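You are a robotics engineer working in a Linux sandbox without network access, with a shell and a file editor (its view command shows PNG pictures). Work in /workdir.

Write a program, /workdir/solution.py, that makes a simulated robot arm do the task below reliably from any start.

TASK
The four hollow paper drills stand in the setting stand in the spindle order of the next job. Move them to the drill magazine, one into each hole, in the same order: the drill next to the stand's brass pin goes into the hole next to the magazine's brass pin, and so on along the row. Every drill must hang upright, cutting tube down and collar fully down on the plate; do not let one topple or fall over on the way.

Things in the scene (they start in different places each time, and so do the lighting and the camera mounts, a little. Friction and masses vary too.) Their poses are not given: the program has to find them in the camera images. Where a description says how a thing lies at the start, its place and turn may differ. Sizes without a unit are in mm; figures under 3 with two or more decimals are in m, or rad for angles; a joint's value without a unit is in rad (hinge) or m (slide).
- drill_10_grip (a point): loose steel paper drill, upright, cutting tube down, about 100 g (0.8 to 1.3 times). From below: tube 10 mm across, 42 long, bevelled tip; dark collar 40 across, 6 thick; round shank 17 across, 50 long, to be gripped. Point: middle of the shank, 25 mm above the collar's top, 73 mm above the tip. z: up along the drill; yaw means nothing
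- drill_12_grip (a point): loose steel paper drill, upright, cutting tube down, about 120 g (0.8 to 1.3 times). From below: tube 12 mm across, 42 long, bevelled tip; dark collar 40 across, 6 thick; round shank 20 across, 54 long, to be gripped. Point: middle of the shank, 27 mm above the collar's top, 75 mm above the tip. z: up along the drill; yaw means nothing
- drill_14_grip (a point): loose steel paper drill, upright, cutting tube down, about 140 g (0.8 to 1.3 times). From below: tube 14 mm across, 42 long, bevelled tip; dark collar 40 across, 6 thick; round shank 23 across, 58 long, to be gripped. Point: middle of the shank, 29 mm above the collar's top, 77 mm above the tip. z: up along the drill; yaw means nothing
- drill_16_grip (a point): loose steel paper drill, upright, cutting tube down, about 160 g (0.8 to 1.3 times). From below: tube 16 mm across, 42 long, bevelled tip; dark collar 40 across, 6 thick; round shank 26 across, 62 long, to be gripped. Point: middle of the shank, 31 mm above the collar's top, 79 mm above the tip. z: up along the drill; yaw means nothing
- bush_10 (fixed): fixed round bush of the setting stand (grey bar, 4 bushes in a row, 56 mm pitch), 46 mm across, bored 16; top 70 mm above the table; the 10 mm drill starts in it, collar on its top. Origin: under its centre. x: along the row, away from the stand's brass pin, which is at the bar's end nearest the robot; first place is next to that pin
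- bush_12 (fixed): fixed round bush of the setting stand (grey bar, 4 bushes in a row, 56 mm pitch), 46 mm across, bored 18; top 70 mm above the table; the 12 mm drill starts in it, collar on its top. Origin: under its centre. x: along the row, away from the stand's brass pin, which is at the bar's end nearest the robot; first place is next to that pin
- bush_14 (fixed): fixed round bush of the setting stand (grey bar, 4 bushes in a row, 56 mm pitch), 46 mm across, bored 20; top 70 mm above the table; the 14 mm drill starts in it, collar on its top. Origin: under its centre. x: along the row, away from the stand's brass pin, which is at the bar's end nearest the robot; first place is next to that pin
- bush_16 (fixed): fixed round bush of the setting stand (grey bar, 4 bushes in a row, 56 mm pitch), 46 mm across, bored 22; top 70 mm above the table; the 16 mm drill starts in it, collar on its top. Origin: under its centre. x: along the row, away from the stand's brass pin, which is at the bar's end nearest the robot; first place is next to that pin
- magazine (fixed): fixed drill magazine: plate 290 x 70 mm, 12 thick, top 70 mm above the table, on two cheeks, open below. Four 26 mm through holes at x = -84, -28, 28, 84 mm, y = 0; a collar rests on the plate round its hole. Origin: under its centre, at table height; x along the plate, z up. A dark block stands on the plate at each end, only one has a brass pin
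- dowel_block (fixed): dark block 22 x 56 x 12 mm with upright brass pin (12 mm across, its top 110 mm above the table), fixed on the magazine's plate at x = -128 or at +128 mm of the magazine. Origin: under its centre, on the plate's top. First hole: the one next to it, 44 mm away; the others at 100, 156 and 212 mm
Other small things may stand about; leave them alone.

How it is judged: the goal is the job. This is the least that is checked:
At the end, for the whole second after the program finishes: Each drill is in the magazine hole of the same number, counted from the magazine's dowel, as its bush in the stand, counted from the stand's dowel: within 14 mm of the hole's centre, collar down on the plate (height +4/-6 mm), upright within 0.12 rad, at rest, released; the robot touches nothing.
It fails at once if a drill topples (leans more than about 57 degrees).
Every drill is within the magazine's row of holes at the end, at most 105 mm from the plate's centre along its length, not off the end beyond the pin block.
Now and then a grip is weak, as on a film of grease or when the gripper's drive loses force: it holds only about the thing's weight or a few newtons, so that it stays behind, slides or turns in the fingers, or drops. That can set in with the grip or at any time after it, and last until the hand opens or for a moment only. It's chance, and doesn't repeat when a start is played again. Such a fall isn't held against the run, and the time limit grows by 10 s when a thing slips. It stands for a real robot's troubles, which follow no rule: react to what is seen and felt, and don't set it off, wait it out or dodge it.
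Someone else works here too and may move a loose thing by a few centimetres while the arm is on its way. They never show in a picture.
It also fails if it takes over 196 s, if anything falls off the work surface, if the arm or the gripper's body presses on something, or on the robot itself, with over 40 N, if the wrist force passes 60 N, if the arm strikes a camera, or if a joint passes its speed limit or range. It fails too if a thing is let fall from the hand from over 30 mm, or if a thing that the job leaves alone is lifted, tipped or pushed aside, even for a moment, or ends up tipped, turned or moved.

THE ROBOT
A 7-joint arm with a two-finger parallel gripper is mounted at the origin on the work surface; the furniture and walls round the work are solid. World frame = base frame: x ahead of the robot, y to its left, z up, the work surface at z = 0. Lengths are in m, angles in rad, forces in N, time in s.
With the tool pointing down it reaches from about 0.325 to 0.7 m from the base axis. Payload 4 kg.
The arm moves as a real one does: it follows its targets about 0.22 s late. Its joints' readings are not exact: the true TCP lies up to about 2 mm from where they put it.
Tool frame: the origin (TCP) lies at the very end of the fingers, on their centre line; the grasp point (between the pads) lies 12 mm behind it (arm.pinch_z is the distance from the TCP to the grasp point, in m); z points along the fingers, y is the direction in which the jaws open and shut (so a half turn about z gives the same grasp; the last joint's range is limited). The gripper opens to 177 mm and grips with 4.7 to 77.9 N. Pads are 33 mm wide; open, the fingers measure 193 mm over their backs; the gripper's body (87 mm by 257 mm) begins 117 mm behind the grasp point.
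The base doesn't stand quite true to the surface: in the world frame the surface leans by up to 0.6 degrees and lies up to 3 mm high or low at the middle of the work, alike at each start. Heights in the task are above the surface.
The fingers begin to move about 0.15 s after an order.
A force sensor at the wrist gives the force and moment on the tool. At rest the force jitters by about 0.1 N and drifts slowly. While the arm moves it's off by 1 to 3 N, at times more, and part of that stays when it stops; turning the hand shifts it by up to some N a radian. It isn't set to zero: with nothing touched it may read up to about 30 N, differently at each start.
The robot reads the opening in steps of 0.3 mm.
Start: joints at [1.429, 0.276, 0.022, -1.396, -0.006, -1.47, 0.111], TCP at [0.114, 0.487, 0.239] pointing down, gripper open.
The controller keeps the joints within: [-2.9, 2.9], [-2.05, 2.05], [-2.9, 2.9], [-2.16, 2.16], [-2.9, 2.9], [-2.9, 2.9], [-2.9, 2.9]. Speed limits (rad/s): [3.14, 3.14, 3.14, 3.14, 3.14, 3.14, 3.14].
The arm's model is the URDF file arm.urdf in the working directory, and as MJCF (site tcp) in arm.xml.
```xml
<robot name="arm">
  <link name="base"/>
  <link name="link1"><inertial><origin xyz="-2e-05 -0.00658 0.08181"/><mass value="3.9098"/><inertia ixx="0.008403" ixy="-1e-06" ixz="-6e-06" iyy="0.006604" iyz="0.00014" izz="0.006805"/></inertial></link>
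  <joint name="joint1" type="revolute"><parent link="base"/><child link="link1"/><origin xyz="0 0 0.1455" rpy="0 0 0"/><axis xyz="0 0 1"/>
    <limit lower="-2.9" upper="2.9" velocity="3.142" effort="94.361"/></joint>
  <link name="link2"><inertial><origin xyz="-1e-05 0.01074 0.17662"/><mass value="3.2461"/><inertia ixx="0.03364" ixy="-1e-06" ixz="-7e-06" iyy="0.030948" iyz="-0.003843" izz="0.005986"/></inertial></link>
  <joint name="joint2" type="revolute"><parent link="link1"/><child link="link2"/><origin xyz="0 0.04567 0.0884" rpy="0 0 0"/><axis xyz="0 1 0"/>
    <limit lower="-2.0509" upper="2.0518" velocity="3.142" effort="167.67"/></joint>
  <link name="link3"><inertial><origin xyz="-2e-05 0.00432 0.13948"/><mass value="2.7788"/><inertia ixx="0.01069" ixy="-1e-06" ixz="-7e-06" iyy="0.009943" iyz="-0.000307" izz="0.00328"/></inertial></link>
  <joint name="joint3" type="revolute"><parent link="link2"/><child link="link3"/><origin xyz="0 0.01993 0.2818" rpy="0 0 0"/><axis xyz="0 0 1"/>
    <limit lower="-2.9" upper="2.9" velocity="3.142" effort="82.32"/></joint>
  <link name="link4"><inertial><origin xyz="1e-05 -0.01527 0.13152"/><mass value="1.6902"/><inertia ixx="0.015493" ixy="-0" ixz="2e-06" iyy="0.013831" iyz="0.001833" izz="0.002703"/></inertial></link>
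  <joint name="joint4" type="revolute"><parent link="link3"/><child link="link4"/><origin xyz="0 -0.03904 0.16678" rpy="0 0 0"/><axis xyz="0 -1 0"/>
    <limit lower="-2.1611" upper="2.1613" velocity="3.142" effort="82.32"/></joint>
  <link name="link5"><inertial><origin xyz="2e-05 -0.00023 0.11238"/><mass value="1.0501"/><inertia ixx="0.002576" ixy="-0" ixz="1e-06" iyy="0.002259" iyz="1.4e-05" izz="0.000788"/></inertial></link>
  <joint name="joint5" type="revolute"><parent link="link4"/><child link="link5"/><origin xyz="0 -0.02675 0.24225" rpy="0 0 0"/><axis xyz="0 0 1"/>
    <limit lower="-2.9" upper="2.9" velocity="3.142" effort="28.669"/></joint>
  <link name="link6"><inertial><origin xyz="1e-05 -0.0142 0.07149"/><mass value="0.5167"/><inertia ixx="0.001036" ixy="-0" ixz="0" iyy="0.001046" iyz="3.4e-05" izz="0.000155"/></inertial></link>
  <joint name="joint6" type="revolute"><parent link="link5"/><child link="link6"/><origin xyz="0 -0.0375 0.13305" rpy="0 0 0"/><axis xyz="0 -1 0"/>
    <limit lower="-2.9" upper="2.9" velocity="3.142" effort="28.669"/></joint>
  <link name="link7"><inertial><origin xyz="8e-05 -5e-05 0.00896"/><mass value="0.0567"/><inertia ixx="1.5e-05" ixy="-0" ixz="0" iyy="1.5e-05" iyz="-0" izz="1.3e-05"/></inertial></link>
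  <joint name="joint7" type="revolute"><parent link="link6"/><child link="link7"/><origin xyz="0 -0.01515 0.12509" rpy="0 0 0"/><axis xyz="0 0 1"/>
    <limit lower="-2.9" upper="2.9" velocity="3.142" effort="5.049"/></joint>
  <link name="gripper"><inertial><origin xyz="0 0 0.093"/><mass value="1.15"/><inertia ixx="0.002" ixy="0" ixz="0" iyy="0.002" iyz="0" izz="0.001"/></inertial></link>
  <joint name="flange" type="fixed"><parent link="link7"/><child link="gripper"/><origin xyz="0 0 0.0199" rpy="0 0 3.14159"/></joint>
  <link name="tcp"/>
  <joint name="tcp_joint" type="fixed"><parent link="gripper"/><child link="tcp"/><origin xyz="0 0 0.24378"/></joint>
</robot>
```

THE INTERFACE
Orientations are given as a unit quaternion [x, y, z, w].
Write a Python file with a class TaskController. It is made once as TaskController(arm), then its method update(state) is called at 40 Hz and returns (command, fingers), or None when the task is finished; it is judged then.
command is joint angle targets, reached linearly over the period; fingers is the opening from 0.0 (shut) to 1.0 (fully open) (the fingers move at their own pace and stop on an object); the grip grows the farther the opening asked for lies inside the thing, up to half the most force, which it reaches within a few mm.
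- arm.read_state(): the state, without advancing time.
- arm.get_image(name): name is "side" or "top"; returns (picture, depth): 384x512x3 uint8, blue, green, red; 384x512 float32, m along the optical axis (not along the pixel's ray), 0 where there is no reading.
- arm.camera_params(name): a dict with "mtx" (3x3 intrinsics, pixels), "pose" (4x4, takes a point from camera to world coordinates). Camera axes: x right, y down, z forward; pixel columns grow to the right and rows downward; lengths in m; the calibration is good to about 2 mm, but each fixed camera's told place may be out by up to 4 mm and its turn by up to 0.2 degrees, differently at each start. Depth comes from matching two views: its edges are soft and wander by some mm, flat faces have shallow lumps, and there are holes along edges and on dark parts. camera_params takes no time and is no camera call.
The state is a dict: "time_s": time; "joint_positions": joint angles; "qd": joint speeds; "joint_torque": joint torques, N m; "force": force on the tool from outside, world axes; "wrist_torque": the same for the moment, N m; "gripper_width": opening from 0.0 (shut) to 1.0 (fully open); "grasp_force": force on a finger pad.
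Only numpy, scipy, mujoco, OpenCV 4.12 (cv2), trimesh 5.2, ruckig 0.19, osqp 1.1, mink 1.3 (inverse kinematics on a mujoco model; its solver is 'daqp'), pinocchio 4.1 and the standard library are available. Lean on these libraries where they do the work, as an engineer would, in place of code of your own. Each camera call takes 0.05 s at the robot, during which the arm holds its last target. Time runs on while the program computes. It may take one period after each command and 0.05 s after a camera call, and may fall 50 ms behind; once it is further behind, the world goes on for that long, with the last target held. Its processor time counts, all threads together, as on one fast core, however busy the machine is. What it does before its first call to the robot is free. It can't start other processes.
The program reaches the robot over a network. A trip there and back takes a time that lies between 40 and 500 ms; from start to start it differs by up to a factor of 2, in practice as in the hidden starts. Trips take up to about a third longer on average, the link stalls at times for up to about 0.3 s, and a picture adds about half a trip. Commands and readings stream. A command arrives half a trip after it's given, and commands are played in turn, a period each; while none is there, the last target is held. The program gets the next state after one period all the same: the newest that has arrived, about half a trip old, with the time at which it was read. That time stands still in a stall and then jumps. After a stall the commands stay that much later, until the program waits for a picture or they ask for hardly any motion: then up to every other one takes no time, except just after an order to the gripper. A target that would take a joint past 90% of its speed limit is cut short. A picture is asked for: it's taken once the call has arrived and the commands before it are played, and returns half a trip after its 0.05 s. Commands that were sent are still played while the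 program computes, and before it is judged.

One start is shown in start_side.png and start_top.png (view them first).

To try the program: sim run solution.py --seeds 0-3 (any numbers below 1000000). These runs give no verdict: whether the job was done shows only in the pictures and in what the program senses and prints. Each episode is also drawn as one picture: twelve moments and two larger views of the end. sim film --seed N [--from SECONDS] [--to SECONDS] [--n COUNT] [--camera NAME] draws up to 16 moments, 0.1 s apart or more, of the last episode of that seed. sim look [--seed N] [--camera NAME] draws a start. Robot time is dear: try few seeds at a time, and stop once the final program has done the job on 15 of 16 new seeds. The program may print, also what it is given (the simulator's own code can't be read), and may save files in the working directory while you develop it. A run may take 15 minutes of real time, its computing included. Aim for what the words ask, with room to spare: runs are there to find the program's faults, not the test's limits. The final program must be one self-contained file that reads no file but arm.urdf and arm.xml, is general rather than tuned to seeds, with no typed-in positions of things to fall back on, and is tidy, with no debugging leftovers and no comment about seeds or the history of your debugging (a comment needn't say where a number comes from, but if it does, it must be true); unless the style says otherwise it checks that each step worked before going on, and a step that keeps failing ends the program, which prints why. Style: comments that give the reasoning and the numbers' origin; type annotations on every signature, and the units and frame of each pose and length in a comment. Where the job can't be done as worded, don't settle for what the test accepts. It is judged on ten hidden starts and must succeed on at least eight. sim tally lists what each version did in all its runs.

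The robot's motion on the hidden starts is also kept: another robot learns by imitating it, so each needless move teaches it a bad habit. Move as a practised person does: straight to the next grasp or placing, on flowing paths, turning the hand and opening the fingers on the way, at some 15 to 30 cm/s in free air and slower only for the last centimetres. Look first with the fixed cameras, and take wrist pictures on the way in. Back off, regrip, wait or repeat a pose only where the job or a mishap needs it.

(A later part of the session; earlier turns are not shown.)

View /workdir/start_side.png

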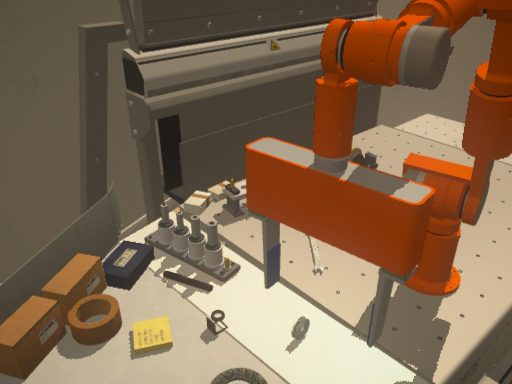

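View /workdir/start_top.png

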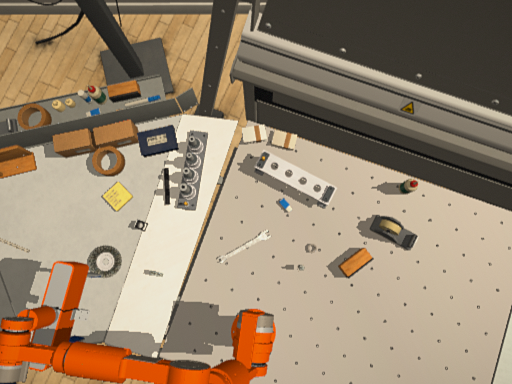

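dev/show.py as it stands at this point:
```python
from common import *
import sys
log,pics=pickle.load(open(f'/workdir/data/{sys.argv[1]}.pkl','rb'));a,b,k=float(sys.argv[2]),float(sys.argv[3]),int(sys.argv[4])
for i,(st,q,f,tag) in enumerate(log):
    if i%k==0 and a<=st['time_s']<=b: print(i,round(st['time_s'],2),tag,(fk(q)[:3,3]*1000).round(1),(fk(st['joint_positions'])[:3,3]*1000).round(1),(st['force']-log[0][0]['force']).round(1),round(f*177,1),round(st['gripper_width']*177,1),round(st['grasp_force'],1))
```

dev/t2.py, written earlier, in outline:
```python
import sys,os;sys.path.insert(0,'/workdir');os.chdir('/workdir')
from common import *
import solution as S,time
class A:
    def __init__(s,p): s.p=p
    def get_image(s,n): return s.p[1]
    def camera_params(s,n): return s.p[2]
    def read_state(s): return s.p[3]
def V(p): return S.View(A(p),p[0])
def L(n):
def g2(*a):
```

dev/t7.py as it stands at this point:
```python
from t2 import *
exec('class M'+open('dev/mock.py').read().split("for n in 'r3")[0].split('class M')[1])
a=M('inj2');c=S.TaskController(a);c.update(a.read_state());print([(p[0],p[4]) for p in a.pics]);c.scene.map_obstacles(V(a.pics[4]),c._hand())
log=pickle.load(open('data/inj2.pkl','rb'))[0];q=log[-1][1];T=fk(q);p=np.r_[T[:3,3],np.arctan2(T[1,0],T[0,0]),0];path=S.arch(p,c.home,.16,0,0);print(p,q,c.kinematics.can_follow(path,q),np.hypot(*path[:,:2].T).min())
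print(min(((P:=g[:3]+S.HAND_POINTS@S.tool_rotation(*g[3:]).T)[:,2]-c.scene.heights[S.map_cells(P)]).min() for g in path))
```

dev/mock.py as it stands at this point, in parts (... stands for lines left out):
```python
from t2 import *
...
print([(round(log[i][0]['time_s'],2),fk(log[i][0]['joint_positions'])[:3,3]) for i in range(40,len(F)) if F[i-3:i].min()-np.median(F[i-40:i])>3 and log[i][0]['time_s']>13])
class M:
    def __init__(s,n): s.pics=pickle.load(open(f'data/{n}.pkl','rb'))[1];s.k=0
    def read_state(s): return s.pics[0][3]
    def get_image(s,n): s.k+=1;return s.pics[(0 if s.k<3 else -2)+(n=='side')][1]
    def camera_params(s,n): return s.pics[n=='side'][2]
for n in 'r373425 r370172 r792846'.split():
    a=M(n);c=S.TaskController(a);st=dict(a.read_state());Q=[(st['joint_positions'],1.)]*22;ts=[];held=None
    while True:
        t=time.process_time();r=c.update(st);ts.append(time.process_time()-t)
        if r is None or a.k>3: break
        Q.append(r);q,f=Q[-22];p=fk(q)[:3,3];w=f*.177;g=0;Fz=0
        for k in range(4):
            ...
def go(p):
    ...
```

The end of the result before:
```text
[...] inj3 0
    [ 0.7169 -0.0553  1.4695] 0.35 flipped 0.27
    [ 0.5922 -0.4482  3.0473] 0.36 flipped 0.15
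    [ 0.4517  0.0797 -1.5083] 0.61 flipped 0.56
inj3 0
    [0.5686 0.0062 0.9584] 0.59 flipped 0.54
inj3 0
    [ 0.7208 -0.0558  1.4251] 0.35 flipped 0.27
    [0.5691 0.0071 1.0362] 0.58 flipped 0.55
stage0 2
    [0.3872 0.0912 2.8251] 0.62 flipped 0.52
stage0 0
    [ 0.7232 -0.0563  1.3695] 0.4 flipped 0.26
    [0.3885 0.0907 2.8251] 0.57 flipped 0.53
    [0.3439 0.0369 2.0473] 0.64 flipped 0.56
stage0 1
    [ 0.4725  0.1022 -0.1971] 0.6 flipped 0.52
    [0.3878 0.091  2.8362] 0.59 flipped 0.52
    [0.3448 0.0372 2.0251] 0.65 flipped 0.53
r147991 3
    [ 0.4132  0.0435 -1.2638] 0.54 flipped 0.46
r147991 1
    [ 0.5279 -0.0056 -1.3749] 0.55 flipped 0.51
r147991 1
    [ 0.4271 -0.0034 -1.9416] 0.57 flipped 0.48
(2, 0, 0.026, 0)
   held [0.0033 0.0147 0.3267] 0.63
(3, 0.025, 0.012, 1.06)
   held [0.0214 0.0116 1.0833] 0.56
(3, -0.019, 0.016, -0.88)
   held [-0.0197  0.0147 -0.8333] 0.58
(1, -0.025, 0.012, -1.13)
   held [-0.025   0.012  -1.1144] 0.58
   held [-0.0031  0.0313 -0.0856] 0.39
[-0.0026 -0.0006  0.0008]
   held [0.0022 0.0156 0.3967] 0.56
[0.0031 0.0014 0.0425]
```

```bash
cd /workdir; sed -i 's/best, found = 0.5, None  # .*/best, found = 0.46, None  # a drill scores 0.54 or more, other edges up to 0.4/' solution.py; (cat solution.py; sed "s/__FAULTS__/['tilt','slide','stay','drop']/" dev/inject.py; cat dev/wrap.py) > dev/try.py; sim run dev/try.py --seeds 1-1; sed -n '/-- moving/,$p' solution.py
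```

```text
seed 1: ran (110.87 s, 3.4 s of it while the program computed)
  peaks (forces smoothed over 0.04 s; joint_speed as a share of its limit): {'wrist_N': 31.18, 'joint_speed': 0.62}
  printed:
    pick 4 tilt [0.6017 0.2496 0.0698] [0. 0. 1.] 0.0
    log r373425
    Drill 4 did not go into its hole; measuring it in the hand.
      expected Grip(collar=array([0.   , 0.   , 0.026]), pitch=0.0) seen Grip(collar=array([0.004     , 0.        , 0.01688889]), pitch=np.float64(0.44333333333333436))
    pick 3 slide [0.5457 0.251  0.0696] [0. 0. 1.] 22.7667
    Drill 3 slid in the fingers, but its tube is in the hole.
    pick 2 stay [0.4898 0.2523 0.0695] [0. 0. 1.] 34.45
    Drill 2 slipped out of the fingers; looking for it.
    pick 2 None [0.49   0.2515 0.0695] [0. 0. 1.] 41.0833
    pick 1 drop [0.4338 0.2537 0.0694] [0. 0. 1.] 50.7333
    Drill 1 slipped out of the fingers; looking for it.
    pick 1 None [0.4515 0.0765 0.0183] [ 0.14 -0.96 -0.22] 63.8417
    Drill 1 had to be laid where there is room to stand it up; looking for it.
    pick 1 None [0.5732 0.0023 0.0181] [ 0.47  0.85 -0.22] 84.1333
      expected Grip(collar=array([-0.01902651, -0.        ,  0.0158995 ]), pitch=np.float64(-0.9966511006305139)) seen Grip(collar=array([-0.01902651,  0.        ,  0.01656617]), pitch=np.float64(-0.9499844339638465))
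    Drill 1 slid in the fingers, but its tube is in the hole.
    All four drills hang in the magazine.
seed 1 drawn, picture: /workdir/pics/film_34_1.png
1 run
# ---------------------------------------------------------------------------- moving

PERIOD = 0.025  # s
FULL_OPENING, PAD_HALF_WIDTH = 0.177, 0.0165  # m
TRAVEL_SPEED, LIFT_SPEED, TURN_SPEED = 0.29, 0.22, 0.9  # m/s, m/s, rad/s
ACCELERATION, JERK = 0.8, 4.8  # m/s^2, m/s^3: adds under a tenth to the load on the grip
CORNER = 0.035  # m that an arch rises above its floor, which rounds its corners
BASE_BERTH = 0.40  # m from the base's axis; a way that would cut in closer bows outwards
EMPTY_FLOOR = 0.16  # TCP z (m, world) at which the fingers clear the tallest drill by 22 mm
LOADED_FLOOR = 0.19  # the same with a drill: its tip is 52 mm out of the bush, more than it can slide

# The fingertips stay 20 mm above the collar, so the grasp point is just above the shank's middle.
TIP_GAP = 0.020  # m
# A reading lags its command by about 0.6 s, 15 mm at this speed. If the tube misses its hole,
# the drill slides that far up through the pads and the collar still does not reach them.
INSERT_SPEED = 0.025  # m/s
CAREFUL_SPEED = 0.010  # m/s, for a drill that may have no such room
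SQUEEZE = 0.0007  # m inside the shank: about 13 N, at which it slides at 25 N, well below the wrist's limit
FIRM_FORCE = 7.0  # N, half of that grip
FINGER_PLAY = 0.007  # m between pad and shank on the way in
RELEASE_PLAY = 0.005  # m, the same on the way out, when the pin or a neighbour is behind a finger
TOUCH_FORCE = 4.0  # N, above the 1 to 3 N that motion puts on the sensor
SEAT_TOLERANCE = 0.004  # m: a touch this near the expected height is the collar on the plate
# The more the hand leans (rad) as it grips a lying drill, the less it must lean at the magazine.
LEANS = (0.8, 0.62, 0.0)
ATTEMPTS = 4

# Points (m, tool frame) on the gripper's body, the bracket at its side, the fingers' roots and
# the wrist, with sizes read off the depth pictures.
HAND_POINTS = np.array([*product((-0.03, 0, 0.03), np.linspace(-0.129, 0.129, 11), (-0.129, -0.186, -0.243)),
                        *product((-0.058,), (-0.015, 0.015), (-0.122, -0.165)),
                        *product((-0.017, 0.017), (-0.03, 0.03), (-0.1,)),
                        *(0.045 * out + z * UP for out in circle(8) for z in np.linspace(-0.44, -0.28, 4))])


def tool_rotation(yaw: float, pitch: float) -> Array:
    """Rotation from tool to world; a positive pitch (rad) leans the hand's body towards the yaw (rad)."""
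    return Rotation.from_euler("ZYX", [yaw, pitch, np.pi]).as_matrix()


def ramp(distance: float, speed: float, start_speed: float = 0.0, end_speed: float = 0.0) -> Array:
    """Jerk-limited progress from 0 to distance (m), one value per period; speeds in m/s."""
    request, motion = ruckig.InputParameter(1), ruckig.Trajectory(1)
    request.current_position, request.current_velocity = [0.0], [start_speed]
    request.target_position, request.target_velocity = [distance], [end_speed]
    request.max_velocity, request.max_acceleration, request.max_jerk = [speed], [ACCELERATION], [JERK]
    ruckig.Ruckig(1).calculate(request, motion)
    times = np.linspace(0, motion.duration, max(2, int(np.ceil(motion.duration / PERIOD)) + 1))
    return np.array([motion.at_time(t)[0][0] for t in times])


def plumb(start: Array, rise: float, speed: float) -> Array:
    """Hand poses, one per period, from start straight up by rise (m; down if negative) at speed (m/s)."""
    return start + np.outer(ramp(abs(rise), speed), [0, 0, np.sign(rise), 0, 0])


def arch(start: Array, goal: Array, floor: float, slow_length: float, slow_speed: float) -> Array:
    """Hand poses, one per period, that go up, across and down in one flowing move.

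    The three strokes overlap as far as they can while the path stays within 2 mm of plumb
    below floor (z, m, world). The last slow_length (m) is taken at slow_speed (m/s).
    """
    length = max(np.linalg.norm((goal - start)[:2]), abs(goal - start)[3:].max() * TRAVEL_SPEED / TURN_SPEED, 1e-6)
    crest = max(floor + min(CORNER, length), start[2], goal[2])
    up, across = ramp(crest - start[2], LIFT_SPEED), ramp(length, TRAVEL_SPEED)
    down = ramp(crest - goal[2] - slow_length, LIFT_SPEED, end_speed=slow_speed)
    if slow_length:
        down = np.r_[down, down[-1] + ramp(slow_length, slow_speed, start_speed=slow_speed)[1:]]
    across_at = max(0, np.searchsorted(up, floor - start[2]) - np.searchsorted(across, 0.002))
    arrives = across_at + np.searchsorted(across, length - 0.002)
    down_at = max(len(up) - 1, arrives - np.searchsorted(down, crest - floor))
    ticks = np.arange(1, max(across_at + len(across), down_at + len(down)))
    share = across.take(ticks - across_at, mode="clip") / length
    poses = start + np.outer(share, goal - start)
    radius = np.linalg.norm(poses[:, :2], axis=1)
    bow = max(0.0, min(BASE_BERTH, radius[0], radius[-1]) - radius.min())
    poses[:, :2] += bow * np.sin(np.pi * share)[:, None] * unit(poses[:, :2])
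    poses[:, 2] = start[2] + up.take(ticks, mode="clip") - down.take(ticks - down_at, mode="clip")
    return poses


def fallen_grasps(collar: Array, axis: Array, leans: Iterable[float]) -> list[Array]:
    """Hand poses that grip a lying drill's shank, leaning (rad) towards its end; collar in m, world."""
    heading, poses = np.arctan2(axis[1], axis[0]), []
    for lean in leans:
        # The pads' corners stay 8 to 11 mm from the collar and 5 mm above the table.
        place = collar + axis * (COLLAR_THICKNESS + (0.011 + PAD_HALF_WIDTH) * np.cos(lean))
        place[2] = collar[2] - COLLAR_RADIUS + 0.005 + PAD_HALF_WIDTH * np.sin(lean)
        for half_turns in sorted(range(-2, 3), key=lambda count: abs(heading + count * np.pi))[:3]:
            poses.append(np.r_[place, heading + half_turns * np.pi, -lean if half_turns % 2 else lean])
    return poses


class Kinematics:
    """The arm's model."""

    def __init__(self) -> None:
        model = mujoco.MjModel.from_xml_path("arm.xml")
        self.configuration = mink.Configuration(model)
        self.tool = mink.FrameTask("tcp", "site", position_cost=1.0, orientation_cost=0.5)
        # Holding the third joint at zero uses up the spare freedom and keeps the elbow up.
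        self.posture = mink.PostureTask(model, cost=[0, 0, 0.1, 0, 0, 0, 0], gain=0.04)
        self.posture.set_target(np.zeros(7))
        self.limits = [mink.ConfigurationLimit(model, min_distance_from_limits=0.03)]

    def forward(self, joints: Array) -> Array:
        """The TCP's 4x4 pose (m, world) at joint angles (rad)."""
        self.configuration.update(joints)
        return self.configuration.get_transform_frame_to_world("tcp", "site").as_matrix()

    def inverse(self, pose: Array, joints: Array) -> Array:
        """Joint angles (rad) for a hand pose near the one at joints (rad)."""
        self.configuration.update(joints)
        rotation = mink.SO3.from_matrix(tool_rotation(*pose[3:]))
        self.tool.set_target(mink.SE3.from_rotation_and_translation(rotation, pose[:3]))
        for _ in range(2):
            step = mink.solve_ik(self.configuration, [self.tool, self.posture], 1.0, "daqp",
                                 damping=1e-5, limits=self.limits)
            self.configuration.integrate_inplace(step, 1.0)
        return self.configuration.q

    def can_follow(self, poses: Array, joints: Array) -> bool:
        """Whether the arm, starting at joints (rad), reaches the hand poses at a safe speed."""
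        stride = 5
        for pose in [*poses[::stride], poses[-1]]:
            before, joints = joints, self.inverse(pose, joints)
            reached = self.forward(joints)
            if (np.linalg.norm(reached[:3, 3] - pose[:3]) > 0.001
                    or abs(reached[:3, :3] - tool_rotation(*pose[3:])).max() > 0.01
                    or abs(joints - before).max() > 2.2 * stride * PERIOD):  # 70% of the speed limit
                return False
        return True


# ---------------------------------------------------------------------------- the job


class TaskController:
    """Runs the job as a generator that advances by one period in each update."""

    def __init__(self, arm: Any) -> None:
        cv2.setNumThreads(1)  # the time of all threads is counted, so more of them gain nothing
        self.arm = arm
        self.kinematics = Kinematics()
        self.states = deque([arm.read_state()], maxlen=4)  # the last 0.1 s of readings
        self.joints = np.array(self.states[-1]["joint_positions"])  # target, rad
        self.opening = FULL_OPENING  # target, m
        hand = self._hand()
        self.home = np.r_[hand[:3, 3], np.arctan2(hand[1, 0], hand[0, 0]), 0]  # hand pose at the start
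        self.pose = self.home  # target hand pose
        self.steps = self._job()

    def update(self, state: dict[str, Any]) -> tuple[Array, float] | None:
        """Joint targets (rad) and finger opening (0 to 1), or None once the job has ended."""
        if state["time_s"] > self.states[-1]["time_s"]:  # a stalled link repeats its last reading
            self.states.append(state)
        try:
            next(self.steps)
        except StopIteration:
            return None
        except JobFailed as failure:
            print(f"Stopped: {failure}.")
            return None
        return self.joints, self.opening / FULL_OPENING

    def _job(self) -> Steps:
        """Look, move the four drills, and see that they all hang in the magazine."""
        self.scene = Scene([View(self.arm, name) for name in CAMERAS], self._hand())
        self.bushes = [self.scene.seat(Scene.STAND, number) for number in range(4)]  # m, world
        self.holes = [self.scene.seat(Scene.MAGAZINE, number) for number in range(4)]  # m, world
        self.places = list(self.bushes)  # the seat (m, world) in which each drill was last left
        # The farthest hole comes first, so that no drill is carried over a placed one.
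        stand = np.mean(self.bushes, axis=0)
        for number in sorted(range(4), key=lambda n: -np.linalg.norm(self.holes[n] - stand)):
            yield from self._transfer(number, (self.bushes[number], UP))
        for _ in range(ATTEMPTS):
            yield from self._rise()
            views = []
            for name in reversed(CAMERAS):  # the hand hides the last drill from above, but not from the side
                views.append(View(self.arm, name))
                missing = [n for n in range(4) if not self.scene.is_filled(views, self.holes[n])]
                if not missing:
                    print("All four drills hang in the magazine.")
                    return
            yield from self._transfer(missing[0], None)
        raise JobFailed(f"drill {missing[0] + 1} is not seen in its hole")

    def _transfer(self, number: int, drill: tuple[Array, Array] | None) -> Steps:
        """Bring a drill to its hole; drill is its collar centre (m, world) and axis, if known."""
        for _ in range(ATTEMPTS):
            drill = drill or (yield from self._find_again(number))
            if np.linalg.norm(drill[0] - self.holes[number]) > HOLE_RADIUS:
                try:
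                    grip = yield from self._pick(number, *drill)
                    yield from self._place(number, grip)
                except Mishap as mishap:
                    print(f"Drill {number + 1} {mishap}; looking for it.")
                    yield from self._release(number)
                    yield from self._rise()
                    drill = None
                    continue
            self.places[number] = self.holes[number]
            return
        raise JobFailed(f"drill {number + 1} was missed or lost {ATTEMPTS} times")

    def _find_again(self, number: int) -> Steps:
        """Look for a drill, first in the seats. Returns its collar centre (m, world) and axis."""
        size = self.scene.sizes[number]
        others = [place for n, place in enumerate(self.places) if n != number]
        seats = [seat for seat in self.bushes + self.holes if not any(seat is place for place in others)]
        for step_aside in (False, True):
            if step_aside:  # from its start the arm hides none of the work from the top camera
                yield from self._follow(self._plan([self.home], EMPTY_FLOOR))
            yield from self._settle()
            views = [View(self.arm, name) for name in CAMERAS]
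            for seat in seats:
                if self.scene.is_filled(views, seat):
                    return self.scene.find_seated(views, seat, size), UP
        self.scene.map_obstacles(views[0], self._hand())
        drill = self.scene.find_fallen(views[0], size)
        if drill is None:
            raise JobFailed(f"drill {number + 1} is neither in a seat nor to be seen on the table")
        return drill

    def _pick(self, number: int, collar: Array, axis: Array) -> Steps:
        """Grip the drill with this collar centre (m, world) and axis. Returns the Grip."""
        upright = axis[2] > 0.9
        if upright:
            place = collar + (COLLAR_THICKNESS + TIP_GAP) * UP
            row = self.scene.estimate[Scene.STAND][2]  # at this yaw (rad) the jaws close across the row
            goals = [np.r_[place, yaw, 0] for yaw in self._yaws(row, 0.7)]
        else:
            fingers = np.outer([-1, 1], [0, self._shank(number) / 2 + 2 * FINGER_PLAY, 0])  # their backs, m, tool frame
            heights = self.scene.heights
            goals = [goal for goal in fallen_grasps(collar, axis, LEANS)
                     if heights[map_cells(goal[:3] + fingers @ tool_rotation(*goal[3:]).T)].max() < DEPTH_NOISE]
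        path = self._plan(goals, EMPTY_FLOOR, slow_length=0.010, slow_speed=0.06)
        clear = np.argmax(path[:, 2] >= TALL)  # the fingers may not spread beside the drill just left
        yield from self._follow(path[:clear])
        self.opening = self._shank(number) + 2 * FINGER_PLAY
        yield from self._follow(path[clear:])
        yield from self._close(number)
        hand = self._hand()
        along = axis @ hand[:3, :3]
        grip = Grip(transform(np.linalg.inv(hand), collar) * [1, 0, 1], np.arctan2(-along[0], -along[2]))
        if upright:
            return grip
        if abs(self.pose[4]) < 0.01:
            yield from self._lay_out(collar, axis)
            raise Mishap("had to be laid where there is room to stand it up")
        # How steeply a fallen drill lay was only assumed, so that is measured in the hand.
        return (yield from self._measure_grip(number, grip))

    def _lay_out(self, collar: Array, axis: Array) -> Steps:
        """Move a lying drill, gripped from straight above, to where the hand has room to lean.

        collar (m, world) and axis tell how it lay when it was gripped.
        """
        spots = sorted(self.scene.bare_spots() + COLLAR_RADIUS * UP, key=lambda spot: np.linalg.norm(spot - collar))
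        for spot, turn in product(spots, sorted(np.arange(-3, 3.1, 0.5), key=abs)):
            rotation = cv2.Rodrigues(turn * UP)[0]
            goal = np.r_[spot + rotation @ (self.pose[:3] - collar), self.pose[3] + turn, 0]
            if self._find_path(fallen_grasps(spot, rotation @ axis, LEANS[:1]), EMPTY_FLOOR) is not None:
                path = self._find_path([goal], LOADED_FLOOR, 0.010, INSERT_SPEED)
                if path is not None:
                    yield from self._carry(path, lambda: False)
                    return
        raise JobFailed("there is no bare place on which to turn the fallen drill")

    def _close(self, number: int) -> Steps:
        """Close the fingers until they hold a shank firmly; a weak grip is opened and made anew."""

        def firm() -> bool:
            last = list(self.states)[-3:]
            widths = [state["gripper_width"] * FULL_OPENING for state in last]
            return min(state["grasp_force"] for state in last) > FIRM_FORCE and np.ptp(widths) < 0.0004

        for _ in range(2):
            # Should the pictures have misjudged the size, the fingers go on to the thinnest and measure it.
            for diameter in np.unique([self._shank(number), SHANK_DIAMETERS[0]])[::-1]:
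                self.opening = diameter - SQUEEZE
                if (yield from self._until(firm, 1.4)):
                    errors = abs(SHANK_DIAMETERS - SQUEEZE - self._width())
                    if errors.min() > 0.002:
                        raise Mishap("was not gripped by its shank")
                    self.scene.sizes[number] = int(errors.argmin())
                    self.opening = self._shank(number) - SQUEEZE
                    return
            if self._is_empty():
                raise Mishap("was not between the fingers")
            print(f"The grip on drill {number + 1} is weak.")
            yield from self._release(number)
        raise Mishap("could not be gripped firmly")

    def _place(self, number: int, grip: Grip) -> Steps:
        """Carry the held drill to its hole, lower it until the collar is down, and let go."""
        hole = self.holes[number]
        for attempt, shift in enumerate((0.0, 0.0, 0.005, -0.005)):  # m along the pads, where the grip is least sure
            as_picked = attempt == 0 and abs(grip.pitch) < 0.05
            # The body lies along the plate, unless it leans: then it needs whichever side has room.
            yaws = self._yaws(self.scene.estimate[Scene.MAGAZINE][2] % np.pi - np.pi / 2, 0.7 if as_picked else np.pi)
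            # Aiming 2 mm low allows for the error in height; the arm gives way at about 5 N a mm.
            aims = hole + np.c_[shift * np.cos(yaws), shift * np.sin(yaws), np.full(len(yaws), -0.002)]
            goals = [np.r_[aim - tool_rotation(yaw, grip.pitch) @ grip.collar, yaw, grip.pitch]
                     for aim, yaw in zip(aims, yaws)]
            # The tip comes in plumb from about 30 mm above the plate at least, and slowly from 5 mm above it.
            floor = max(LOADED_FLOOR, goals[0][2] + TUBE_LENGTH + 0.03)
            path = self._plan(goals, floor, TUBE_LENGTH + 0.007, INSERT_SPEED if as_picked else CAREFUL_SPEED)
            yield from self._lower(path)
            if (yield from self._is_seated(number, grip)):
                yield from self._release(number)
                return
            print(f"Drill {number + 1} did not go into its hole; measuring it in the hand.")
            grip = yield from self._measure_grip(number, grip)
        raise JobFailed(f"drill {number + 1} will not go into its hole")

    def _lower(self, path: Array) -> Steps:
        """Carry a drill along the hand poses until it touches something on the way down."""
        lift: dict[float, float] = {}  # upward force (N) by time (s), since the hand came over the hole

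        def touching() -> bool:
            if np.linalg.norm(self._hand()[:2, 3] - path[-1, :2]) > 0.005:
                return False
            lift[self.states[-1]["time_s"]] = self.states[-1]["force"][2]
            forces = list(lift.values())
            # The sensor has no zero, so the descent through free air serves as one.
            return min(forces[-3:]) - np.median(forces) > TOUCH_FORCE

        # Without a touch, feel 4 mm further: a drill in a weak grip comes down with hardly any force.
        for poses in (path, plumb(path[-1], -0.004, CAREFUL_SPEED)):
            if (yield from self._carry(poses, touching)):
                return
            yield from self._until(lambda: touching() or self._hand()[2, 3] < self.pose[2] + 0.0005, 1.2)
            if touching():
                return

    def _is_seated(self, number: int, grip: Grip) -> Steps:
        """Whether the lowered drill has its tube in the hole and its collar on the plate."""
        if self._is_empty():
            raise Mishap("slipped out over the magazine")
        hole, hand = self.holes[number], self._hand()
        if transform(hand, grip.collar)[2] - hole[2] < SEAT_TOLERANCE:
            return True
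        # It touched early: it either slid down in the fingers or missed. The target has run on
        # past the touch; taking half of that back eases the load without lifting the drill far.
        yield from self._follow(plumb(self.pose, (hand[2, 3] - self.pose[2]) / 2, LIFT_SPEED))
        yield from self._settle()
        view = View(self.arm, "side")
        hand = self._hand()
        offset = transform(hand, self.scene.find_held(view, hand, self.scene.sizes[number], grip).collar) - hole
        if np.linalg.norm(offset[:2]) > 0.01 or offset[2] > TUBE_LENGTH / 2:
            return False
        print(f"Drill {number + 1} slid in the fingers, but its tube is in the hole.")
        if offset[2] > SEAT_TOLERANCE:
            yield from self._lower(plumb(self.pose, -offset[2], CAREFUL_SPEED))
        return True

    def _measure_grip(self, number: int, expected: Grip) -> Steps:
        """Show the held drill to the side camera, between the fixtures. Returns the Grip seen."""
        middle = np.mean(self.bushes + self.holes, axis=0)[:2]
        sight = middle - np.array(self.arm.camera_params("side")["pose"])[:2, 3]
        # With the jaws' axis along the line of sight, every slide and turn shows in full.
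        goals = [np.r_[middle, LOADED_FLOOR, yaw, 0] for yaw in self._yaws(np.arctan2(sight[0], -sight[1]), 0.7)]
        yield from self._carry(self._plan(goals, LOADED_FLOOR), lambda: False)
        yield from self._settle()
        if self._is_empty():
            raise Mishap("slipped out of the fingers")
        return self.scene.find_held(View(self.arm, "side"), self._hand(), self.scene.sizes[number], expected)

    def _release(self, number: int) -> Steps:
        """Open the fingers just clear of the drill's shank."""
        self.opening = self._shank(number) + 2 * RELEASE_PLAY
        if not (yield from self._until(lambda: self._width() > self._shank(number) + 0.002, 3.0)):
            raise JobFailed("the fingers do not open")

    def _rise(self) -> Steps:
        """Lift the empty hand clear of the drills, if it is not."""
        if self.pose[2] < EMPTY_FLOOR:
            yield from self._follow(plumb(self.pose, LOADED_FLOOR - self.pose[2], LIFT_SPEED))

    def _plan(self, goals: list[Array], floor: float, slow_length: float = 0.0, slow_speed: float = 0.0) -> Array:
        """As _find_path, for a move that the job cannot do without."""
        path = self._find_path(goals, floor, slow_length, slow_speed)
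        if path is None:
            raise JobFailed("the hand has no clear way, within reach, to where it is needed")
        return path

    def _find_path(self, goals: list[Array], floor: float, slow_length: float = 0.0,
                   slow_speed: float = 0.0) -> Array | None:
        """The arch to the first of the goals (hand poses) that is clear and in reach; see arch."""
        for margin in (0.036, 0.018):  # m sideways; the narrow one only where the wide one leaves no way
            size = 2 * round(margin / MAP_CELL) + 1
            obstacles = cv2.dilate(self.scene.heights, cv2.getStructuringElement(cv2.MORPH_ELLIPSE, (size, size)))

            def is_clear(pose: Array) -> bool:
                points = pose[:3] + HAND_POINTS @ tool_rotation(*pose[3:]).T
                off_base = np.hypot(points[:, 0], points[:, 1]) > 0.2  # m: the arm's own column and shoulder
                return bool((off_base & (points[:, 2] > obstacles[map_cells(points)] + margin / 2)).all())

            for goal in filter(is_clear, goals):
                path = arch(self.pose, goal, floor, slow_length, slow_speed)
                if all(map(is_clear, path[::4])) and self.kinematics.can_follow(path, self.joints):
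                    return path
        return None

    def _follow(self, poses: Array) -> Steps:
        """Send hand poses, one per period."""
        for pose in poses:
            self.pose, self.joints = pose, self.kinematics.inverse(pose, self.joints)
            yield

    def _carry(self, poses: Array, stop: Callable[[], bool]) -> Steps:
        """Send hand poses while watching the grip. Returns whether stop ended the move."""
        for index in range(len(poses)):
            if self._is_empty():
                ticks = index - 1 + np.cumsum(np.linspace(1, 0, 12))  # brake along the path, in 0.3 s
                yield from self._follow(np.array([np.interp(ticks, np.arange(len(poses)), part) for part in poses.T]).T)
                raise Mishap("slipped out of the fingers")
            if stop():
                return True
            yield from self._follow(poses[index:index + 1])
        return False

    def _settle(self) -> Steps:
        """Let the lagging arm come within 1 mm of its target, so that a picture fits the readings."""
        yield from self._until(lambda: np.linalg.norm(self._hand()[:3, 3] - self.pose[:3]) < 0.001, 1.2)

    def _until(self, condition: Callable[[], bool], seconds: float) -> Steps:
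        """Hold the targets until the condition is met, for at most seconds. Returns whether it was."""
        deadline, periods = self.states[-1]["time_s"] + seconds, 0
        while not condition():
            # The readings' clock stops in a stall and jumps after a picture, so both counts must run out.
            if self.states[-1]["time_s"] > deadline and periods * PERIOD > seconds:
                return False
            periods += 1
            yield
        return True

    def _hand(self) -> Array:
        """The TCP's 4x4 pose (m, world) by the latest reading."""
        return self.kinematics.forward(self.states[-1]["joint_positions"])

    def _width(self) -> float:
        """The fingers' opening (m) by the latest reading."""
        return self.states[-1]["gripper_width"] * FULL_OPENING

    def _shank(self, number: int) -> float:
        """Diameter (m) of a drill's shank."""
        return SHANK_DIAMETERS[self.scene.sizes[number]]

    def _is_empty(self) -> bool:
        """Whether the fingers have shut as far as they were told and have felt nothing for 0.1 s."""
        return self._width() < self.opening + 0.0004 and all(state["grasp_force"] < 0.05 for state in self.states)

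    @staticmethod
    def _yaws(wanted: float, reach: float) -> Array:
        """Yaws (rad) within reach (rad) of the wanted one, nearest first."""
        steps = np.arange(0.1, reach + 0.05, 0.1)
        return wanted + np.r_[0, np.c_[-steps, steps].ravel()]
```

```bash
cd /workdir; sed -i 's/ slid in the fingers, but its tube is in the hole/ touched early, but its tube is in the hole/' solution.py; cd dev; python show.py r373425 98.5 108 16 | cut -c1-160; cat > t10.py <<'E'
from t2 import *
exec('class M'+open('dev/mock.py').read().split("for n in 'r3")[0].split('class M')[1])
a=M('r370172');c=S.TaskController(a);c.update(a.read_state());q=a.read_state()['joint_positions']
for r in(.34,.36,.69,.70,.71,.72,.73,.74):
    c.pose,c.joints=c.home,q
    try:
        list(c._follow(c._plan([np.r_[r*.95,r*.312,.096,-.2,0]],.16,.01,.06)));Q=[c.joints for _ in c._follow(c._plan([np.r_[.5,-.2,.094,-.2,0]],.19,.049,.025))];print(r,abs(np.diff(Q,axis=0)).max()*40)
    except S.JobFailed: print(r,'fail')
E
python t10.py
```

```text
3440 98.84 _transfer_place_lower_carry_follow [459.6 -47.4 129.3] [459.7 -46.9 135.7] [-0.6  0.3 -1.1] 16.3 16.5 8.9
3456 99.26 _transfer_place_lower_carry_follow [459.6 -47.4 125.3] [459.7 -47.  131.4] [-0.7  0.6 -0.6] 16.3 16.5 8.9
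3472 99.66 _transfer_place_lower_carry_follow [459.6 -47.4 121.4] [459.6 -47.3 127.6] [-0.4  0.5 -1.1] 16.3 16.5 8.9
3488 100.04 _transfer_place_lower_carry_follow [459.6 -47.4 117.4] [459.6 -47.4 123.7] [-0.1  0.7 -0.7] 16.3 16.5 8.9
3504 100.45 _transfer_place_lower_carry_follow [459.6 -47.4 113.4] [459.6 -47.3 119.7] [-0.7  1.  -0.8] 16.3 16.5 8.9
3520 100.85 _transfer_place_lower_carry_follow [459.6 -47.4 109.4] [459.6 -47.3 115.6] [-0.3  0.7 -1. ] 16.3 16.5 8.9
3536 101.24 _transfer_place_lower_carry_follow [459.6 -47.4 105.4] [459.6 -47.3 111.8] [-0.3  0.6 -1. ] 16.3 16.5 8.9
3552 101.64 _transfer_place_lower_carry_follow [459.6 -47.4 101.4] [459.6 -47.3 107.8] [-0.4  0.9 -1. ] 16.3 16.5 8.9
3568 102.05 _transfer_place_lower_carry_follow [459.6 -47.4  97.4] [459.6 -47.5 103.8] [-0.4  1.  -0.8] 16.3 16.5 8.9
3584 102.42 _transfer_place_lower_carry_follow [459.6 -47.4  93.4] [459.6 -47.5 100.1] [ 0.   0.5 -0.6] 16.3 16.5 8.9
3600 102.93 _transfer_place_is_seated_follow [459.6 -47.4  94.7] [460.6 -48.7  98.4] [-0.4  2.   9.7] 16.3 16.5 12.9
3616 103.33 _transfer_place_is_seated_settle_until [459.6 -47.4  95.4] [461.4 -49.6  97.5] [-0.8  1.8 12.2] 16.3 16.5 13.8
3632 103.72 _transfer_place_is_seated_settle_until [459.6 -47.4  95.4] [461.4 -49.6  97.6] [-0.2  1.  10.7] 16.3 16.5 13.4
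3648 104.12 _transfer_place_is_seated_settle_until [459.6 -47.4  95.4] [461.4 -49.5  97.6] [-0.2  0.5 10.3] 16.3 16.5 13.3
3664 105.28 _transfer_place_is_seated_lower_carry_follow [459.6 -47.4  93.4] [461.4 -49.5  97.6] [-0.1  0.7 10.1] 16.3 16.5 13.3
3680 105.68 _transfer_place_is_seated_lower_until [459.6 -47.4  90.4] [461.4 -49.6  97.6] [-0.   0.8 10. ] 16.3 16.5 13.3
3696 106.08 _transfer_place_is_seated_lower_until [459.6 -47.4  90.4] [461.5 -49.7  97.3] [-0.9  1.7 13.5] 16.3 16.5 14.3
3712 106.48 _transfer_place_release_until [459.6 -47.4  90.4] [461.8 -50.1  96.9] [-1.3  2.1 15.6] 27.0 16.5 15.1
3728 106.88 _rise_follow [459.6 -47.4  90.7] [460.9 -49.9  91.7] [0.1 0.2 0.4] 27.0 26.2 0.6
3744 107.28 _rise_follow [459.6 -47.4 145.6] [460.3 -49.3  91.1] [ 3.1 -1.3  3.3] 27.0 27.0 2.0
3760 107.68 _rise_follow [459.6 -47.4 190. ] [458.3 -47.1  98.3] [ 0.1  1.  -0.7] 27.0 27.0 0.1
0.34 0.781610237722965
0.36 0.7525262565314761
0.69 0.8188845548310253
0.7 0.8933188719484786
0.71 0.9812552342604786
0.72 1.1032557554586297
0.73 1.250191807860337
0.74 1.4820207500776483
```

```bash
cd /workdir; for s in 100-103 104-107; do sim run solution.py --seeds $s | tee /tmp/o | grep -v printed; grep -qE "Stopped|stopped" /tmp/o && break; done
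```

```text
seed 100: ran (44.88 s, 0.48 s of it while the program computed)
  peaks (forces smoothed over 0.04 s; joint_speed as a share of its limit): {'wrist_N': 6.97, 'joint_speed': 0.22}
    All four drills hang in the magazine.
seed 101: ran (43.18 s, 0.65 s of it while the program computed)
  peaks (forces smoothed over 0.04 s; joint_speed as a share of its limit): {'wrist_N': 13.17, 'joint_speed': 0.2}
    All four drills hang in the magazine.
seed 102: ran (43.56 s, 0.58 s of it while the program computed)
  peaks (forces smoothed over 0.04 s; joint_speed as a share of its limit): {'wrist_N': 6.75, 'joint_speed': 0.24}
    All four drills hang in the magazine.
seed 103: ran (39.51 s, 0.51 s of it while the program computed)
  peaks (forces smoothed over 0.04 s; joint_speed as a share of its limit): {'wrist_N': 17.47, 'joint_speed': 0.26}
    All four drills hang in the magazine.
seed 100 drawn, picture: /workdir/pics/film_38_100.png
seed 101 drawn, picture: /workdir/pics/film_38_101.png
seed 102 drawn, picture: /workdir/pics/film_38_102.png
seed 103 drawn, picture: /workdir/pics/film_38_103.png
4 run
seed 104: ran (45.09 s, 0.44 s of it while the program computed)
  peaks (forces smoothed over 0.04 s; joint_speed as a share of its limit): {'wrist_N': 12.08, 'joint_speed': 0.23}
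    All four drills hang in the magazine.
seed 105: ran (46.26 s, 0.57 s of it while the program computed)
  peaks (forces smoothed over 0.04 s; joint_speed as a share of its limit): {'wrist_N': 10.24, 'joint_speed': 0.2}
    All four drills hang in the magazine.
seed 106: ran (43.29 s, 0.61 s of it while the program computed)
  peaks (forces smoothed over 0.04 s; joint_speed as a share of its limit): {'wrist_N': 14.1, 'joint_speed': 0.23}
    All four drills hang in the magazine.
seed 107: ran (43.24 s, 0.65 s of it while the program computed)
  peaks (forces smoothed over 0.04 s; joint_speed as a share of its limit): {'wrist_N': 7.59, 'joint_speed': 0.21}
    All four drills hang in the magazine.
seed 104 drawn, picture: /workdir/pics/film_42_104.png
seed 105 drawn, picture: /workdir/pics/film_42_105.png
seed 106 drawn, picture: /workdir/pics/film_42_106.png
seed 107 drawn, picture: /workdir/pics/film_42_107.png
4 run
```

```bash
cd /workdir; for s in 108-111 112-115; do sim run solution.py --seeds $s | tee /tmp/o | grep -vE "printed|drawn"; grep -qE "Stopped|stopped" /tmp/o && break; done; sim tally; python - <<'E'
import cv2,glob,numpy as np
T=[]
for s in range(100,116):
    f=glob.glob(f'pics/film_*_{s}.png')
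    if not f: continue
    im=cv2.imread(f[0]);a=cv2.resize(im[105:185,80:170],(360,320),interpolation=cv2.INTER_CUBIC);b=cv2.resize(im[820:950,830:990],(394,320),interpolation=cv2.INTER_CUBIC)
    t=np.hstack([a,cv2.convertScaleAbs(b,alpha=1.25)]);cv2.putText(t,str(s),(5,22),0,.7,(0,255,255),2);T.append(t)
for k in range(len(T)//8): cv2.imwrite(f'pics/final{k}.png',np.vstack([np.hstack(T[8*k+i:8*k+i+2]) for i in range(0,8,2)]))
E
```

View /workdir/pics/final0.png

View /workdir/pics/final1.png

```text
seed 108: ran (45.78 s, 0.69 s of it while the program computed)
  peaks (forces smoothed over 0.04 s; joint_speed as a share of its limit): {'wrist_N': 11.39, 'joint_speed': 0.23}
    All four drills hang in the magazine.
seed 109: ran (42.18 s, 0.6 s of it while the program computed)
  peaks (forces smoothed over 0.04 s; joint_speed as a share of its limit): {'wrist_N': 14.08, 'joint_speed': 0.21}
    All four drills hang in the magazine.
seed 110: ran (42.32 s, 0.69 s of it while the program computed)
  peaks (forces smoothed over 0.04 s; joint_speed as a share of its limit): {'wrist_N': 6.96, 'joint_speed': 0.3}
    All four drills hang in the magazine.
seed 111: ran (40.21 s, 0.54 s of it while the program computed)
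  peaks (forces smoothed over 0.04 s; joint_speed as a share of its limit): {'wrist_N': 11.46, 'joint_speed': 0.27}
    All four drills hang in the magazine.
4 run
seed 112: ran (43.92 s, 0.53 s of it while the program computed)
  peaks (forces smoothed over 0.04 s; joint_speed as a share of its limit): {'wrist_N': 11.85, 'joint_speed': 0.34}
    All four drills hang in the magazine.
seed 113: ran (44.11 s, 0.63 s of it while the program computed)
  peaks (forces smoothed over 0.04 s; joint_speed as a share of its limit): {'wrist_N': 9.48, 'joint_speed': 0.21}
    All four drills hang in the magazine.
seed 114: ran (39.83 s, 0.43 s of it while the program computed)
  peaks (forces smoothed over 0.04 s; joint_speed as a share of its limit): {'wrist_N': 12.94, 'joint_speed': 0.22}
    All four drills hang in the magazine.
seed 115: ran (47.29 s, 0.48 s of it while the program computed)
  peaks (forces smoothed over 0.04 s; joint_speed as a share of its limit): {'wrist_N': 7.34, 'joint_speed': 0.23}
    All four drills hang in the magazine.
4 run
version 1, dev/grab.py: 4 runs, on seeds 0-3; peak wrist force 0 N, highest fall 0 mm, largest shift of a thing to be left alone 0 mm
version 2, dev/cal.py: 3 runs, on seeds 7-9; peak wrist force 4 N, highest fall 0 mm, largest shift of a thing to be left alone 0 mm
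version 3, dev/try.py: 2 runs, on seeds 0-1; peak wrist force 0 N, highest fall 0 mm, largest shift of a thing to be left alone 0 mm
version 4, dev/try.py: 2 runs, on seeds 0-1; peak wrist force 8 N, highest fall 0 mm, largest shift of a thing to be left alone 0 mm
version 5, dev/try.py: 7 runs, on seeds 2-8; peak wrist force 23 N, highest fall 6 mm, largest shift of a thing to be left alone 0 mm
version 6, dev/try.py: 1 runs, on seeds 0; peak wrist force 26 N, highest fall 114 mm, largest shift of a thing to be left alone 0 mm
version 7, dev/try.py: 10 runs, on seeds 2-11; peak wrist force 24 N, highest fall 0 mm, largest shift of a thing to be left alone 0 mm
version 8, dev/try.py: 1 runs, on seeds 1; peak wrist force 27 N, highest fall 111 mm, largest shift of a thing to be left alone 0 mm
version 9, dev/try.py: 2 runs, on seeds 0-1; peak wrist force 7 N, highest fall 132 mm, largest shift of a thing to be left alone 0 mm
version 10, dev/try.py: 1 runs, on seeds 1; peak wrist force 12 N, highest fall 137 mm, largest shift of a thing to be left alone 0 mm
version 11, dev/try.py: 1 runs, on seeds 1; peak wrist force 31 N, highest fall 124 mm, largest shift of a thing to be left alone 0 mm
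version 12, solution.py as it stands: 16 runs, on seeds 100-115; peak wrist force 18 N, highest fall 0 mm, largest shift of a thing to be left alone 0 mm
```

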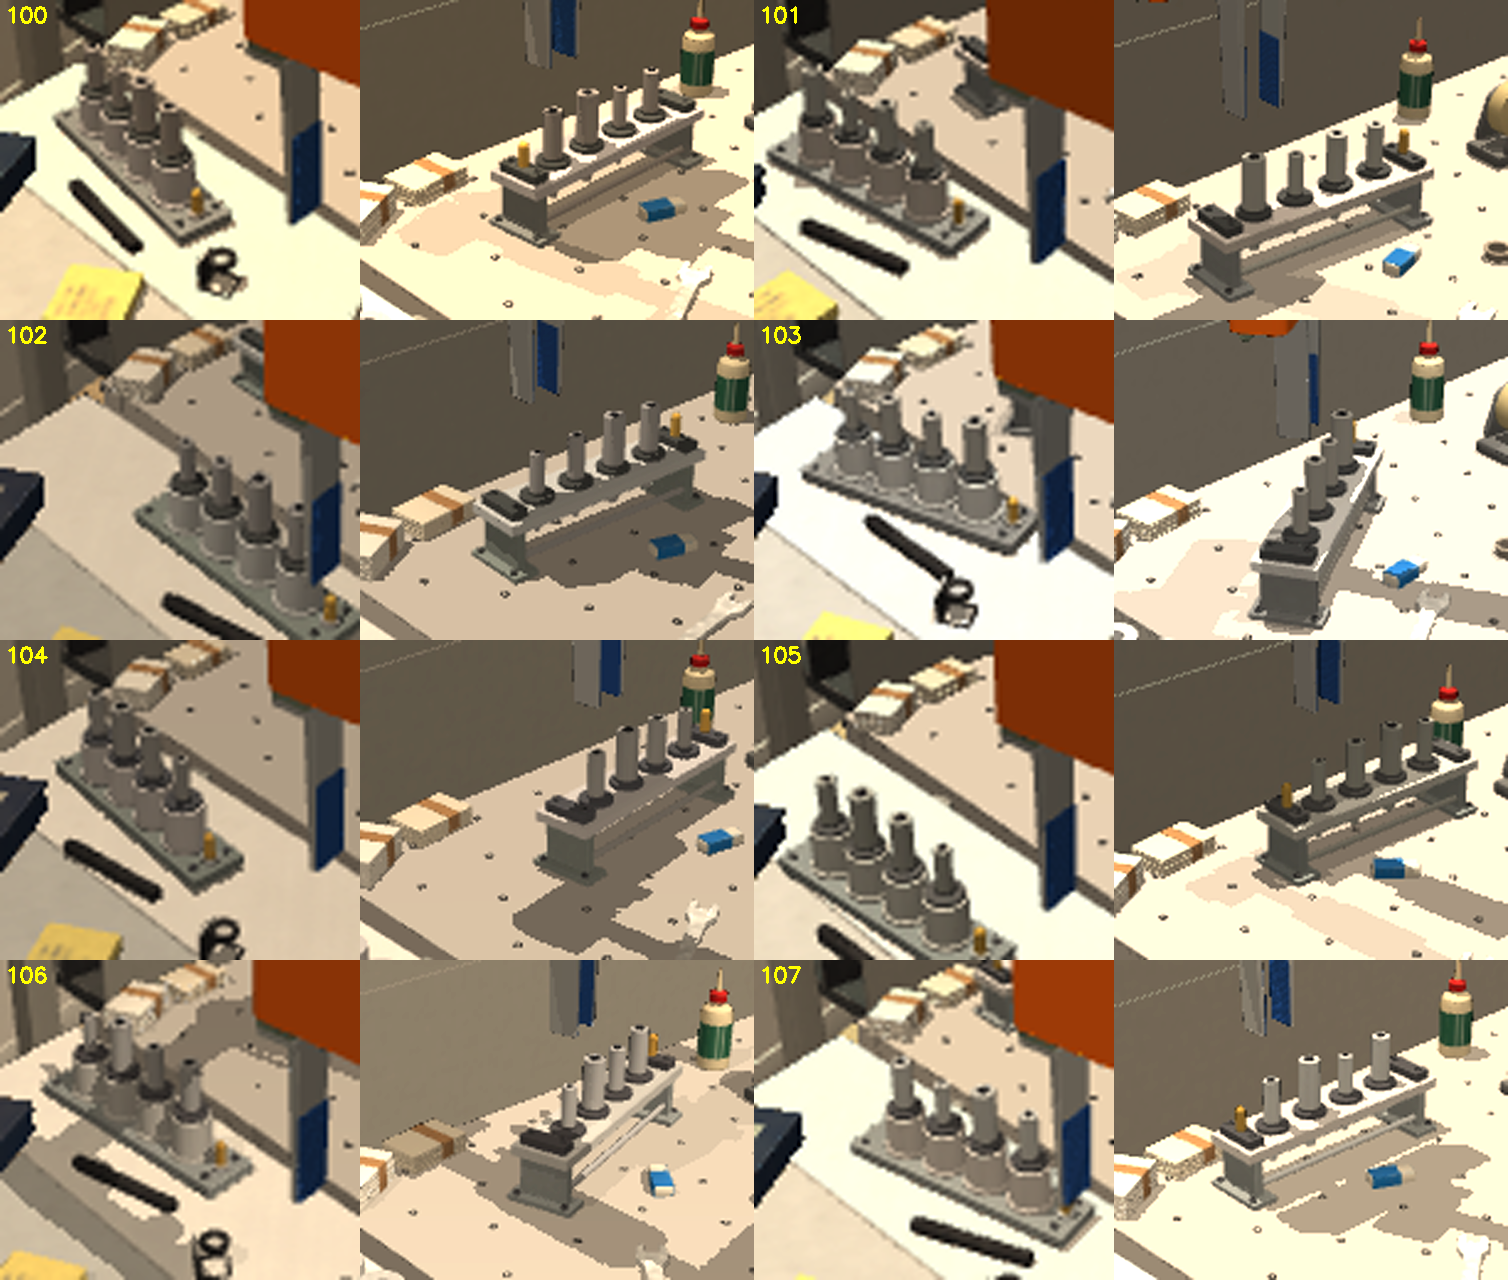

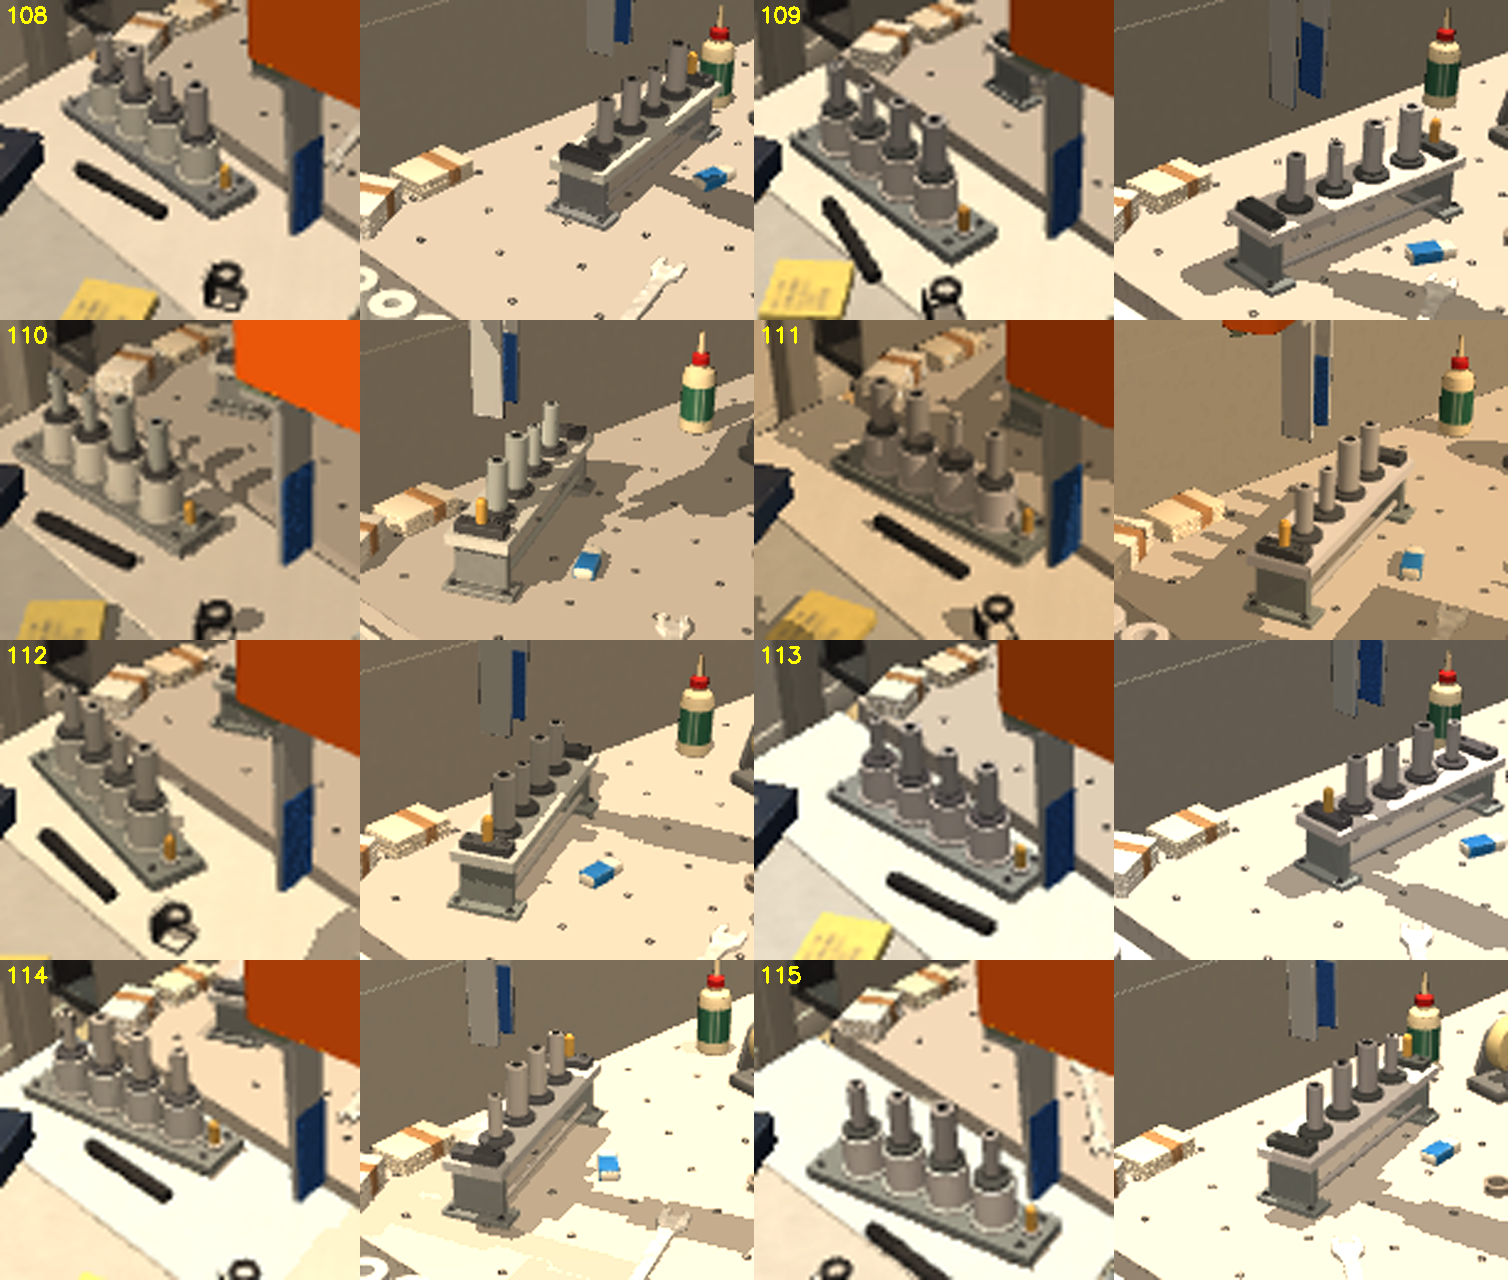

